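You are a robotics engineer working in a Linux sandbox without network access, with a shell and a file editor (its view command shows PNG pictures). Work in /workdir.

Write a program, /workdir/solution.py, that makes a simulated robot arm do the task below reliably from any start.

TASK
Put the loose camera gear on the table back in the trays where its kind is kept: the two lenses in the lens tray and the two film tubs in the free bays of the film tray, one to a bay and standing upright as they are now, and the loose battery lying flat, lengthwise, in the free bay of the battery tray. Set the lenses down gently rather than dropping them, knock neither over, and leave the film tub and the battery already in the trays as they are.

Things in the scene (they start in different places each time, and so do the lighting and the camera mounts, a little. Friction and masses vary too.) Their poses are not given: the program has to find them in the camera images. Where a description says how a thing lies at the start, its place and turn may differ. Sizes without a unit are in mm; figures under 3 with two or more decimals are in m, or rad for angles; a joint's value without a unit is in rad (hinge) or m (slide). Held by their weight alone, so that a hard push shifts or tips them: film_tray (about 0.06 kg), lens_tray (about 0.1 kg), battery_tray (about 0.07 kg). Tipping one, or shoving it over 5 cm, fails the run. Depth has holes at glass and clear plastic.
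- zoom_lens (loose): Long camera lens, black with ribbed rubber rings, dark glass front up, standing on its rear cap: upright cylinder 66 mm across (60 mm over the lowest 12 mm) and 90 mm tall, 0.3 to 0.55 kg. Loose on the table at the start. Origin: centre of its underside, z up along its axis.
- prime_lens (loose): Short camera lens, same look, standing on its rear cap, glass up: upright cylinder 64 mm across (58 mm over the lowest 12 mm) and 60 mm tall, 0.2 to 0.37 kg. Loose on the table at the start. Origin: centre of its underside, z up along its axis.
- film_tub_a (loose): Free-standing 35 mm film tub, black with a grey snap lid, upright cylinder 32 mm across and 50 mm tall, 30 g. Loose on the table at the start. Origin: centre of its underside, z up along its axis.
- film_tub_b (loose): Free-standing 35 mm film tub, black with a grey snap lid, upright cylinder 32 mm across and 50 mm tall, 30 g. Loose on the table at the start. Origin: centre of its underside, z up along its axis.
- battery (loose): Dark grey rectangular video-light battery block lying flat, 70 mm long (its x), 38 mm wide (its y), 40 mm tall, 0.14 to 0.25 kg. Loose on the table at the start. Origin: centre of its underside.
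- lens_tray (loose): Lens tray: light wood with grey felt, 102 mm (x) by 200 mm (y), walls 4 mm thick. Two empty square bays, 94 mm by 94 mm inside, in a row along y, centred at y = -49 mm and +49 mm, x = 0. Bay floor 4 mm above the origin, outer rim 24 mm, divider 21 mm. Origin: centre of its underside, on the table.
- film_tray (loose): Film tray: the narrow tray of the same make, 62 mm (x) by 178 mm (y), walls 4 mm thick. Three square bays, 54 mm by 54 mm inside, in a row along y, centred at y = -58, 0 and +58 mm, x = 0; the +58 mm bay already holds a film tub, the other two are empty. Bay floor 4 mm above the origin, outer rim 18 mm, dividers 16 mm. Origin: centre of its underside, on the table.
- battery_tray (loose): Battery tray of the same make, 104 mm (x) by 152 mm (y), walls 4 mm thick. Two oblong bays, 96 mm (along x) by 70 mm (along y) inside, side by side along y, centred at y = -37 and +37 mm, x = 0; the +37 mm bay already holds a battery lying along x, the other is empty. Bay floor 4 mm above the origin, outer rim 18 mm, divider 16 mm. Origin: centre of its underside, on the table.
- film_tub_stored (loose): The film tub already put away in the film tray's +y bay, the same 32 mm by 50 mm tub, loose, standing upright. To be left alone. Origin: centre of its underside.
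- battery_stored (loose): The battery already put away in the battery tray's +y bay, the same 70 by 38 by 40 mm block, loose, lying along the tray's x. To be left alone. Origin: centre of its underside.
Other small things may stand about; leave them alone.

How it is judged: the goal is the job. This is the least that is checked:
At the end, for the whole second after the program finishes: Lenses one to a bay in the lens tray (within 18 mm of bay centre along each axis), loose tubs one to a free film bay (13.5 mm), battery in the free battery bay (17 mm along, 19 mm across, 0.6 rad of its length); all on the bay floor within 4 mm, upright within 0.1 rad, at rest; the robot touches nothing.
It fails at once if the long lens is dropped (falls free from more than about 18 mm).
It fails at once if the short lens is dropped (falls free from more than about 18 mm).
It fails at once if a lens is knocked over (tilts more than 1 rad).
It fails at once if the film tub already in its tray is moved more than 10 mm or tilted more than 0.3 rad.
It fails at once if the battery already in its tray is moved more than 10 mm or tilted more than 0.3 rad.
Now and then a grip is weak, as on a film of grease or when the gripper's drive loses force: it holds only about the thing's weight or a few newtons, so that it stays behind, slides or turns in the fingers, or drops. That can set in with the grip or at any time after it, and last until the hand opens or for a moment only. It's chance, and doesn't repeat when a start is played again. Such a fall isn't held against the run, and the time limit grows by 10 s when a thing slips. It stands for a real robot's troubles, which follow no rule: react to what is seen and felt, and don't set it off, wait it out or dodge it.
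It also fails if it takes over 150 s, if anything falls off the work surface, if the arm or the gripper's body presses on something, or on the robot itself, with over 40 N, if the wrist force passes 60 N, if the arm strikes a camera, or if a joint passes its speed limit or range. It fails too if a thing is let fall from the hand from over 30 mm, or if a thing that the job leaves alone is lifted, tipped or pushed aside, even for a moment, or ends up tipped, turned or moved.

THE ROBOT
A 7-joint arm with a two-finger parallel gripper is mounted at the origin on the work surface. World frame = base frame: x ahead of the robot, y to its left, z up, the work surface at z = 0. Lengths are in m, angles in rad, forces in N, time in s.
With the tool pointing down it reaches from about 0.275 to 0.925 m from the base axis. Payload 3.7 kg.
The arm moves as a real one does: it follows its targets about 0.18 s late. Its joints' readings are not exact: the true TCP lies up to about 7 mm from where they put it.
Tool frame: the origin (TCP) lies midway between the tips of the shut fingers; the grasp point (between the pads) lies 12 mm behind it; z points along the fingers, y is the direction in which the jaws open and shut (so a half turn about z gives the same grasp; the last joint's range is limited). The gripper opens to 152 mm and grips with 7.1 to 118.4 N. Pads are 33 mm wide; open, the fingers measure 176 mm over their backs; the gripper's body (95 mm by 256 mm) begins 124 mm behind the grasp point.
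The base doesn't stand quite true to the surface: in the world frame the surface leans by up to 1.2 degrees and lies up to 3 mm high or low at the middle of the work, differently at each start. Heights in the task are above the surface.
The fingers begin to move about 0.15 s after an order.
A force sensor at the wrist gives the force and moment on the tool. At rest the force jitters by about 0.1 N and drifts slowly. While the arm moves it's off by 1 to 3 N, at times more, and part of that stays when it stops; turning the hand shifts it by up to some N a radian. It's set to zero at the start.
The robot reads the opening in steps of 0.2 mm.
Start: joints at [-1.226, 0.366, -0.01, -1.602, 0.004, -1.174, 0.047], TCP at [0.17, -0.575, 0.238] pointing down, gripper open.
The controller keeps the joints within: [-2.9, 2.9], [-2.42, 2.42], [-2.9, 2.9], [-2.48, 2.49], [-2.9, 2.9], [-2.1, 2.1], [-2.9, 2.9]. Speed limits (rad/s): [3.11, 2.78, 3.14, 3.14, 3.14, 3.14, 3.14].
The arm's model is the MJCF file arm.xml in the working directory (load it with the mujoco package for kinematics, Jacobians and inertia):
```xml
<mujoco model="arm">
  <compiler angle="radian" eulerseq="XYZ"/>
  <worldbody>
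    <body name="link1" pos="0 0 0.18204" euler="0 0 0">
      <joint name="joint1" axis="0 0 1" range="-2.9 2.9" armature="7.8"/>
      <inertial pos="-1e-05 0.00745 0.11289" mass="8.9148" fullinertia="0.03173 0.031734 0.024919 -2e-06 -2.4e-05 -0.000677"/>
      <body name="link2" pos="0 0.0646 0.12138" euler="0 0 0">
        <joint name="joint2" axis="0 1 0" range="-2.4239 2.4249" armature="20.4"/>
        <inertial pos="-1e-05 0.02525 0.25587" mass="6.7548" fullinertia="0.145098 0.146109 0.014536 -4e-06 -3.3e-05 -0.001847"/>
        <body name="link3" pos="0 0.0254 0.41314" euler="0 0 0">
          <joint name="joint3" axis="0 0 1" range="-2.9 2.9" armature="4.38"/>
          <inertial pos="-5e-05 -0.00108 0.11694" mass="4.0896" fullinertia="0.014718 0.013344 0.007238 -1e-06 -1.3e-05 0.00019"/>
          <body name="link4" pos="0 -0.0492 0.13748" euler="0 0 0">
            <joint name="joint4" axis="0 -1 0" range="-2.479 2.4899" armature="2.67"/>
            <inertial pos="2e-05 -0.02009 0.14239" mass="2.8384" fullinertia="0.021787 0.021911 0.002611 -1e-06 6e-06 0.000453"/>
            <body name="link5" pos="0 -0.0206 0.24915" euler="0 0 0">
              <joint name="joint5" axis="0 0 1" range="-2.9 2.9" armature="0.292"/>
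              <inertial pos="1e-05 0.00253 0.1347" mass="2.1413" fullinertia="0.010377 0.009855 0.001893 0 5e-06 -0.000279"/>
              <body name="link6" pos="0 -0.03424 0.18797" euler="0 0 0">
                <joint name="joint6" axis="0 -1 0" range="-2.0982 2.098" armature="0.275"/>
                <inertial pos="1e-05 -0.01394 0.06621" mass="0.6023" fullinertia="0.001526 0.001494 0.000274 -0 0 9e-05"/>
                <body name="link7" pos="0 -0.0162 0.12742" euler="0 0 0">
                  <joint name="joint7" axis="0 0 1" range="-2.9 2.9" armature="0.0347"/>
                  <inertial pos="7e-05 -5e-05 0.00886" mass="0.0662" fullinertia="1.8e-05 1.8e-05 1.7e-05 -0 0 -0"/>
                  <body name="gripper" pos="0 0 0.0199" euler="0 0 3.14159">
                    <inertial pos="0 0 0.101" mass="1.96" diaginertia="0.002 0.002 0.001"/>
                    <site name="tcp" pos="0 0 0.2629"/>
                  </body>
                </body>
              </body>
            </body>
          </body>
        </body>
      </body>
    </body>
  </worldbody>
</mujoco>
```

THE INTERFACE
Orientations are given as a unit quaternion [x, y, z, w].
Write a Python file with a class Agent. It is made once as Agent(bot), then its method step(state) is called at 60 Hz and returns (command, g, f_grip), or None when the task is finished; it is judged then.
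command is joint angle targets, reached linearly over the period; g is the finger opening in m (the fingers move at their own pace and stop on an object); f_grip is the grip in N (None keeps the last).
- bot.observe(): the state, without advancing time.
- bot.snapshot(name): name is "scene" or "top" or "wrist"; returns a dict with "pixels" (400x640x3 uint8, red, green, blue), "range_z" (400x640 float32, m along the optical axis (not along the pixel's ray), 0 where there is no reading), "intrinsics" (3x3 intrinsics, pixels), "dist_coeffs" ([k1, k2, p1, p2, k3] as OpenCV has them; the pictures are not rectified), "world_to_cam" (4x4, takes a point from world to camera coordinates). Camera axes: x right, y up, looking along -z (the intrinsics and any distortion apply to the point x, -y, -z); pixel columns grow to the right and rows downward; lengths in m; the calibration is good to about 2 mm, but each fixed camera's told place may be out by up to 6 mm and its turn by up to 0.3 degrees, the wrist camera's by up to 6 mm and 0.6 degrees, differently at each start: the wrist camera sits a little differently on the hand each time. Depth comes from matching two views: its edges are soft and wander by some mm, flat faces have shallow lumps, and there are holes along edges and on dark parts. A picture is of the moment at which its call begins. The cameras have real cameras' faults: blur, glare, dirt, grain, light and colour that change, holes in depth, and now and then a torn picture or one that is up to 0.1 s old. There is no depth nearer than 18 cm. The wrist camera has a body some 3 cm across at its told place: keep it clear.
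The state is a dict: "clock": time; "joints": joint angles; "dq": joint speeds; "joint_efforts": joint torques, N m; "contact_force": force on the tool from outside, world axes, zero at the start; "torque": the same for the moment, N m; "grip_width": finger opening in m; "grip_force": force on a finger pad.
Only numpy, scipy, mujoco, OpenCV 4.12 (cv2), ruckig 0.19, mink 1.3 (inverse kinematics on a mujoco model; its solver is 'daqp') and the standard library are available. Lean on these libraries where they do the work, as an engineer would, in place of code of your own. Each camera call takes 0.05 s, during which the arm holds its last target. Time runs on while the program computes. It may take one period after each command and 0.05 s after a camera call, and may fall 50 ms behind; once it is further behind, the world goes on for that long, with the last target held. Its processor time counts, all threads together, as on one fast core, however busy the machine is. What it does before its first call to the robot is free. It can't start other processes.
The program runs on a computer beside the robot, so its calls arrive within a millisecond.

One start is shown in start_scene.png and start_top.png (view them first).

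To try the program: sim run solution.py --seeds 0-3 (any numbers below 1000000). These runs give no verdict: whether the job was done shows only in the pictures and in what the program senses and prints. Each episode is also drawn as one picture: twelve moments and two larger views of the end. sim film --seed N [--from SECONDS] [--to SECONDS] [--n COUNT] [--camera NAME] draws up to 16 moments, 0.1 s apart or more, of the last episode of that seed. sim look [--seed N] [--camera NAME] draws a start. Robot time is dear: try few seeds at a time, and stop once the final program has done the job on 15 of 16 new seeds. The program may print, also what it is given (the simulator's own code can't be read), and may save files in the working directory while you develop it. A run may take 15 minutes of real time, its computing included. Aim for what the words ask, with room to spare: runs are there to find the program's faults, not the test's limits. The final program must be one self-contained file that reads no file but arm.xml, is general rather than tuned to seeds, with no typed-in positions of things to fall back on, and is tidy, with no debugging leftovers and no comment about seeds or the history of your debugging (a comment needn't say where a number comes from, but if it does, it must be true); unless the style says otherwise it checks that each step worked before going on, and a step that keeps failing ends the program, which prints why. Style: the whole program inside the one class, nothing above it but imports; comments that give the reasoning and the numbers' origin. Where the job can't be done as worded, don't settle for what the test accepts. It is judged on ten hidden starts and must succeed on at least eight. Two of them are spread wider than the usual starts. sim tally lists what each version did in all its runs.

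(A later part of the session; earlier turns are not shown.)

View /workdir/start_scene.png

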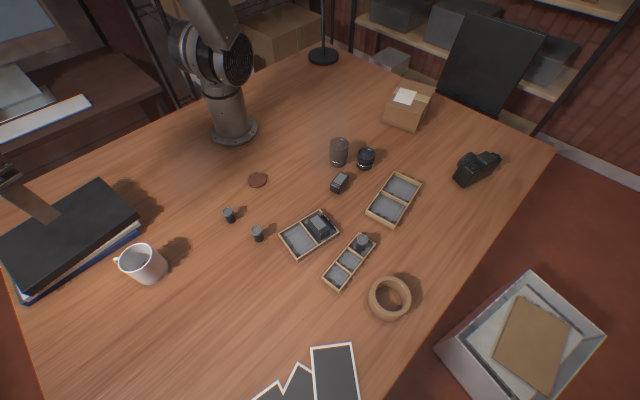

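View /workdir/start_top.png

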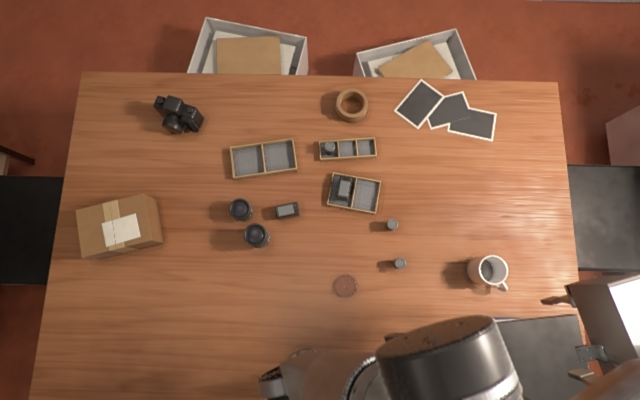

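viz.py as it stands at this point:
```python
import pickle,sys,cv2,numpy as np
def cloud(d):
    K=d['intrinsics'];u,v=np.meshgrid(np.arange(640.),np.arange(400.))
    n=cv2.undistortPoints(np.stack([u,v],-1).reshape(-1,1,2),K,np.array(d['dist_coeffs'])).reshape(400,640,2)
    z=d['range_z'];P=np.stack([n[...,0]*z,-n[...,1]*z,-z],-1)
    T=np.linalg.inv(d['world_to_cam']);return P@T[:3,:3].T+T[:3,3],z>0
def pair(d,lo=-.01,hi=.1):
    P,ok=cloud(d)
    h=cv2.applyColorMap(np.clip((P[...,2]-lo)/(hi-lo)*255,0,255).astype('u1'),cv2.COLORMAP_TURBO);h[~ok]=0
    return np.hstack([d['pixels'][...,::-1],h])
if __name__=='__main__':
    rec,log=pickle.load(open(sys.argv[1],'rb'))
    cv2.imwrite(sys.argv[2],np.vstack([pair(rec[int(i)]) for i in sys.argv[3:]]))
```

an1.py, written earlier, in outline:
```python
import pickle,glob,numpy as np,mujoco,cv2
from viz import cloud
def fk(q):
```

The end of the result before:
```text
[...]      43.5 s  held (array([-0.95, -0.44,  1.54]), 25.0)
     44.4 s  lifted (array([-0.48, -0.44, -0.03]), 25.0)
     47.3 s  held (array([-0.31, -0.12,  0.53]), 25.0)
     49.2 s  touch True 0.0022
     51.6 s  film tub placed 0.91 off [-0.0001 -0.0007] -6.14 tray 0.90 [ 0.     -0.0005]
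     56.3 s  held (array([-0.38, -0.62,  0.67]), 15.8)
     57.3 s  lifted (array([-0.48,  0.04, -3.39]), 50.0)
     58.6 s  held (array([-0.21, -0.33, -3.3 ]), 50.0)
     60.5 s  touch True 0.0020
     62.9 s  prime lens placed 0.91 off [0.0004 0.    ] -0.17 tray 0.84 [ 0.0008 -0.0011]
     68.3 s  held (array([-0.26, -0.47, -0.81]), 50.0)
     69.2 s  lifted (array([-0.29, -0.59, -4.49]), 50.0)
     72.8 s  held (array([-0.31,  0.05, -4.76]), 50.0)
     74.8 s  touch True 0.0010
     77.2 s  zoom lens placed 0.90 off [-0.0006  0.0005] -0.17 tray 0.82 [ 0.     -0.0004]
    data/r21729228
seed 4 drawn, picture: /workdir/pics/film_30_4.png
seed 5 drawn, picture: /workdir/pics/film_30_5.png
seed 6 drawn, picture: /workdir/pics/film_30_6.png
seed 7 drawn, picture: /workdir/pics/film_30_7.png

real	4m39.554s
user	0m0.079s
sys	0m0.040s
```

```bash
cd /workdir; cat > an4.py <<'E'
import pickle,glob,sys,numpy as np,cv2
from viz import cloud
from an1 import fk
def load(r):return pickle.load(open(r+'/log.pkl','rb'))
def plot(rs,t0=0,t1=None,out='a.png'):
    rows=[]
    for r in rs:
        L=load(r);t=np.array([s['clock'] for s,_,_ in L['log']]);T1=t1 or t[-1];im=np.full((400,1900,3),255,'u1')
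        for k in range(int(t0),int(T1)+1):
            x=int((k-t0)/(T1-t0)*1900);im[:,x:x+1]=225
            if k%5==0 or T1-t0<20:cv2.putText(im,str(k),(x,395),0,.4,(0,0,0))
        for y in range(0,400,50):im[y]=225
        for v,c in (([s['grip_force']*5 for s,_,_ in L['log']],(0,0,255)),([s['contact_force'][2]*10 for s,_,_ in L['log']],(255,0,0)),([s['grip_width']*2000 for s,_,_ in L['log']],(0,160,0)),([p[2]*2000 for _,p,_ in L['log']],(0,0,0))):
            cv2.polylines(im,[np.c_[(t-t0)/(T1-t0)*1900,300-np.array(v)].astype('i4')],False,c)
        rows.append(im)
    cv2.imwrite(out,np.vstack(rows))
if __name__=='__main__':
    rs=sorted(glob.glob('data/r*'));plot(rs)
    L=load(rs[3]);I=[]
    for t,txt,n in L['said']:
        if txt.startswith('lifted'):
            _,d,st=pickle.load(open(f'{rs[3]}/{n-1}.pkl','rb'));P,ok=cloud(d);T=fk(st['joints']);Q=(P-T[:3,3])@T[:3,:3]-L['cam']
            h=cv2.applyColorMap(np.clip((.03-Q[...,2])/.1*255,0,255).astype('u1'),cv2.COLORMAP_TURBO);h[~ok]=0
            q=Q[ok&(abs(Q[...,1])<.006)];im=np.zeros((400,400,3),'u1');im[::30]=50;im[:,20::30]=50;u=(q[:,0]*3000+200).astype(int);v=(q[:,2]*3000+240).astype(int);k=(u>=0)&(u<400)&(v>=0)&(v<400);im[v[k],u[k]]=255
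            I.append(np.vstack([cv2.resize(d['pixels'][130:330,200:400,::-1],(400,400)),cv2.resize(h[130:330,200:400],(400,400)),im]))
    cv2.imwrite('b.png',np.hstack(I))
E
python an4.py
```

View /workdir/a.png

View /workdir/b.png

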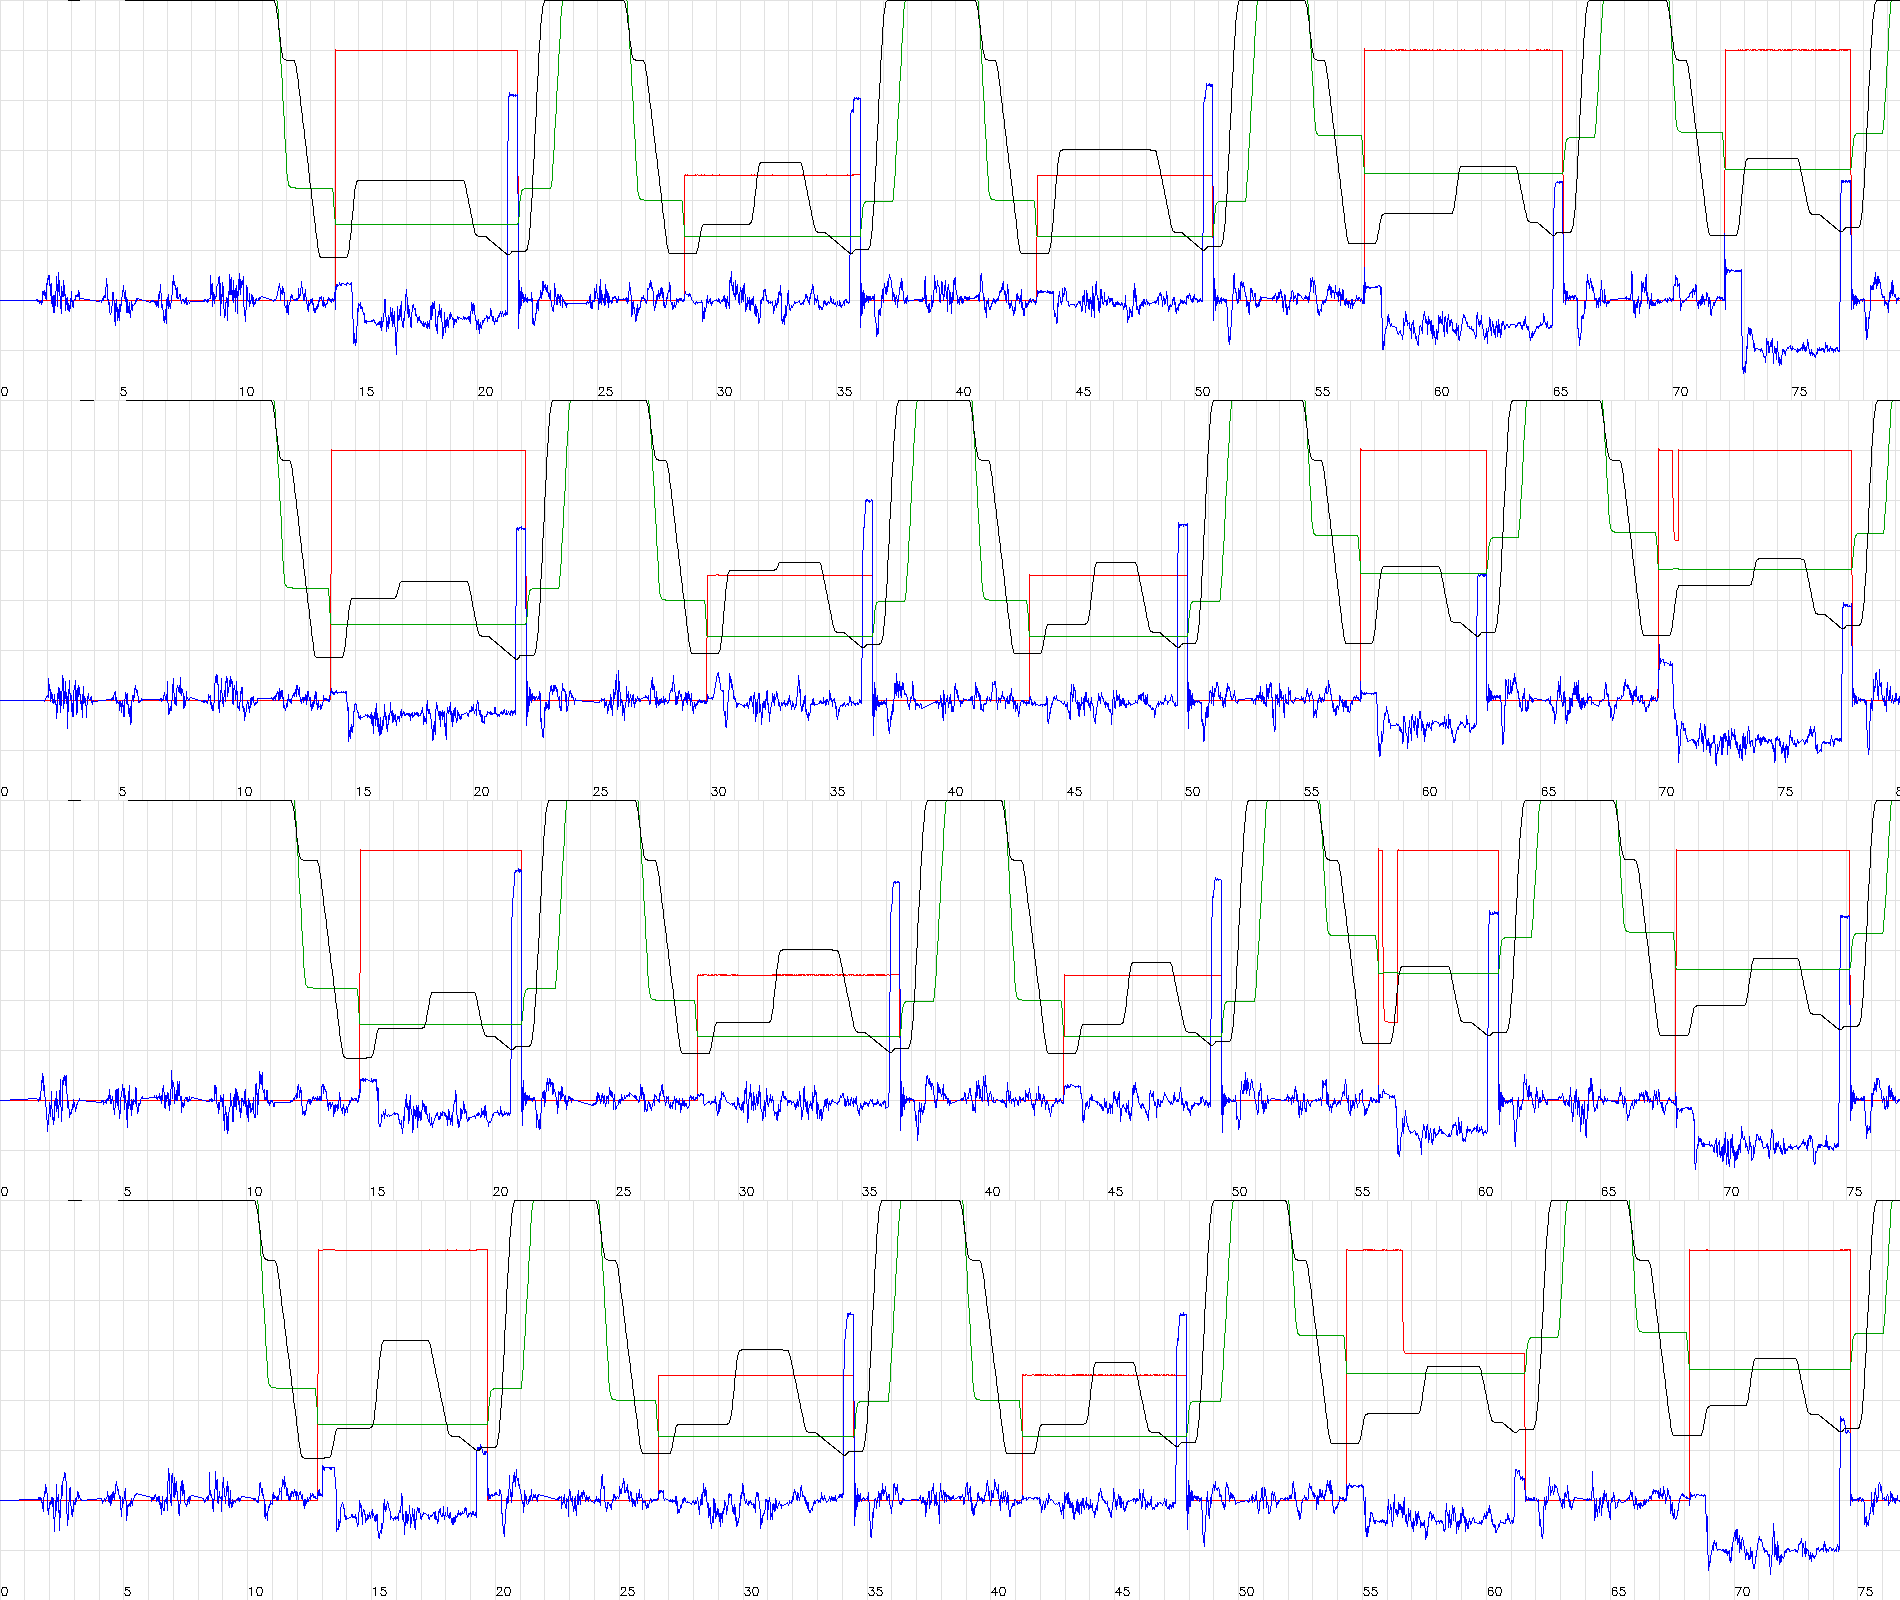

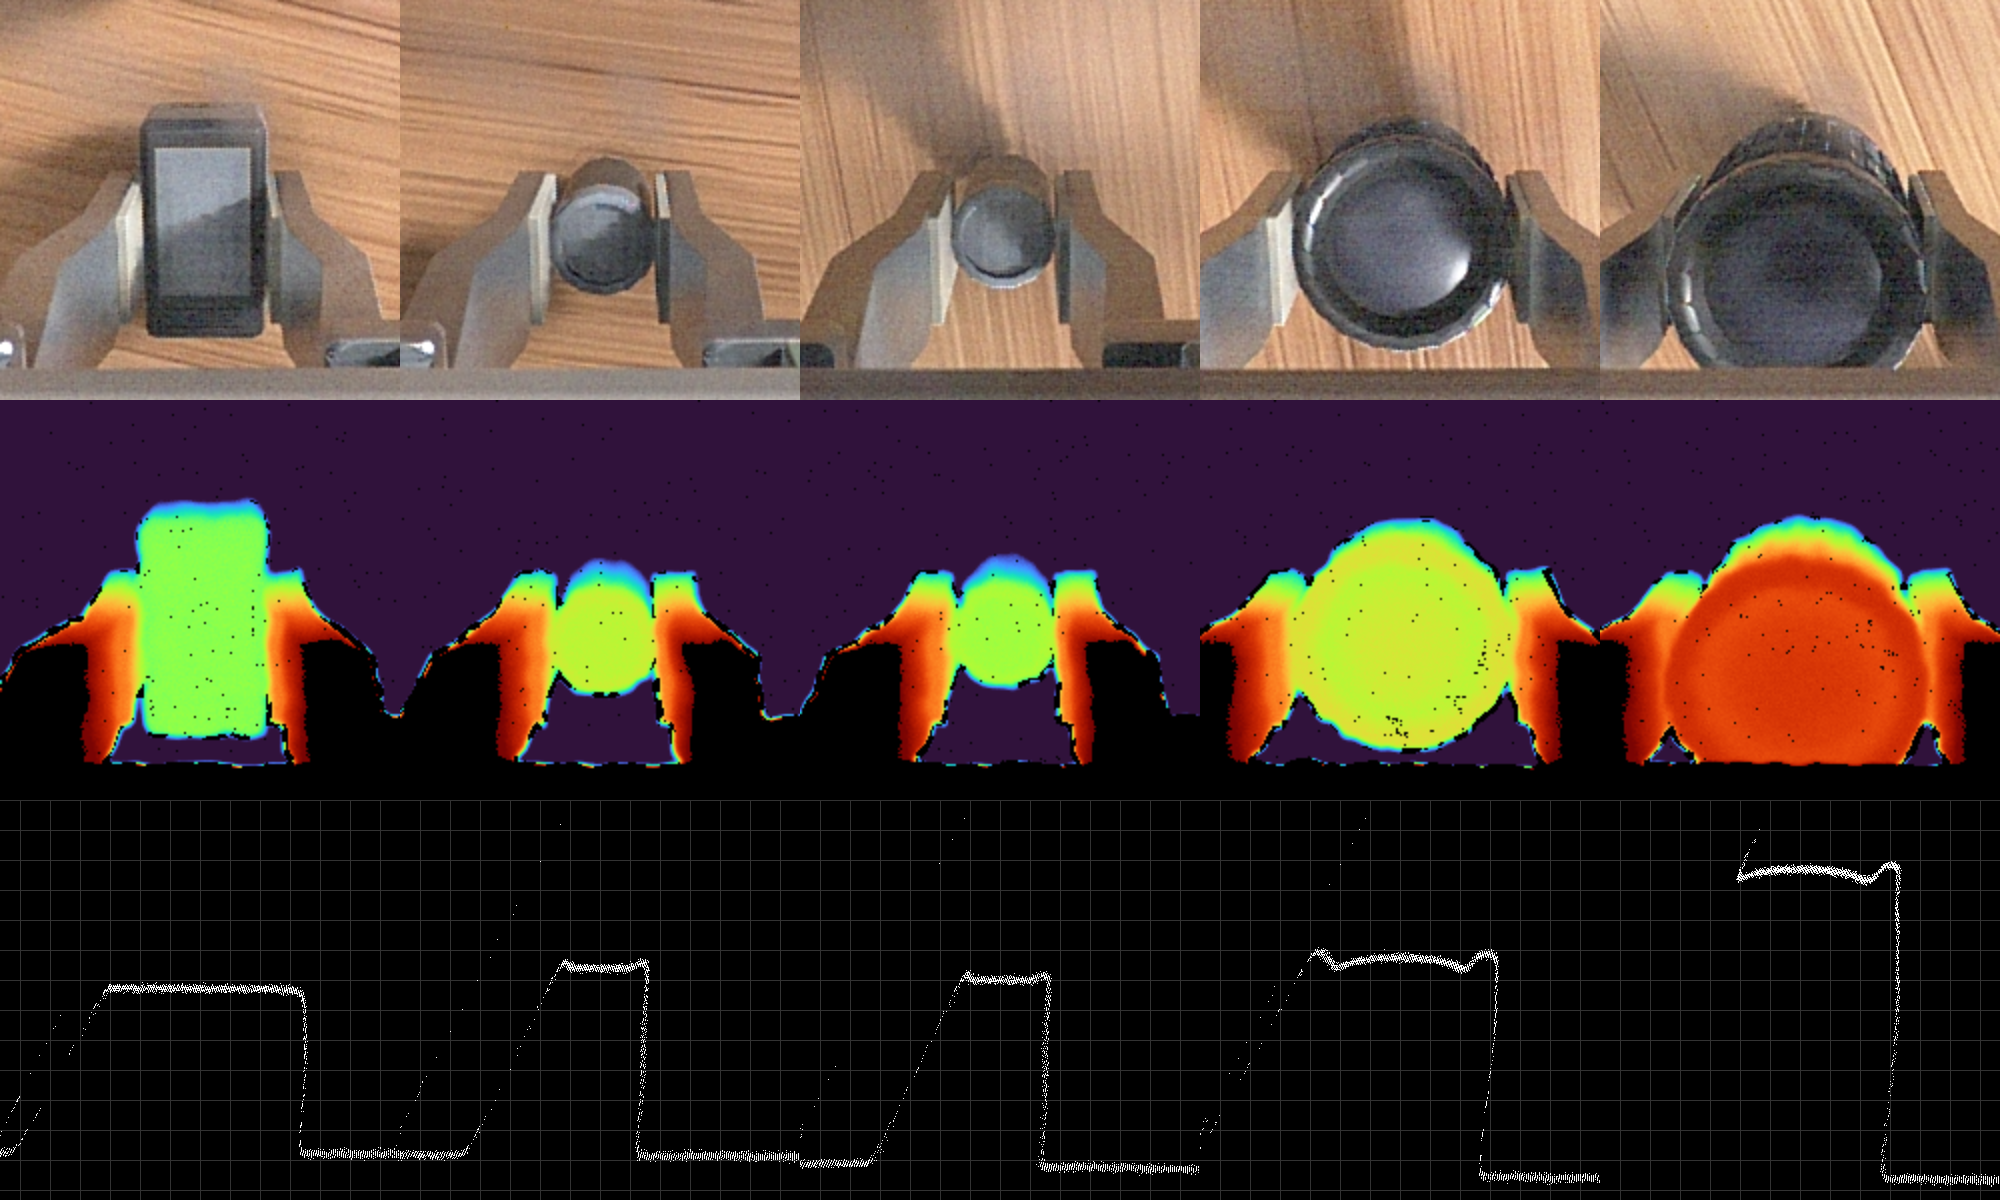

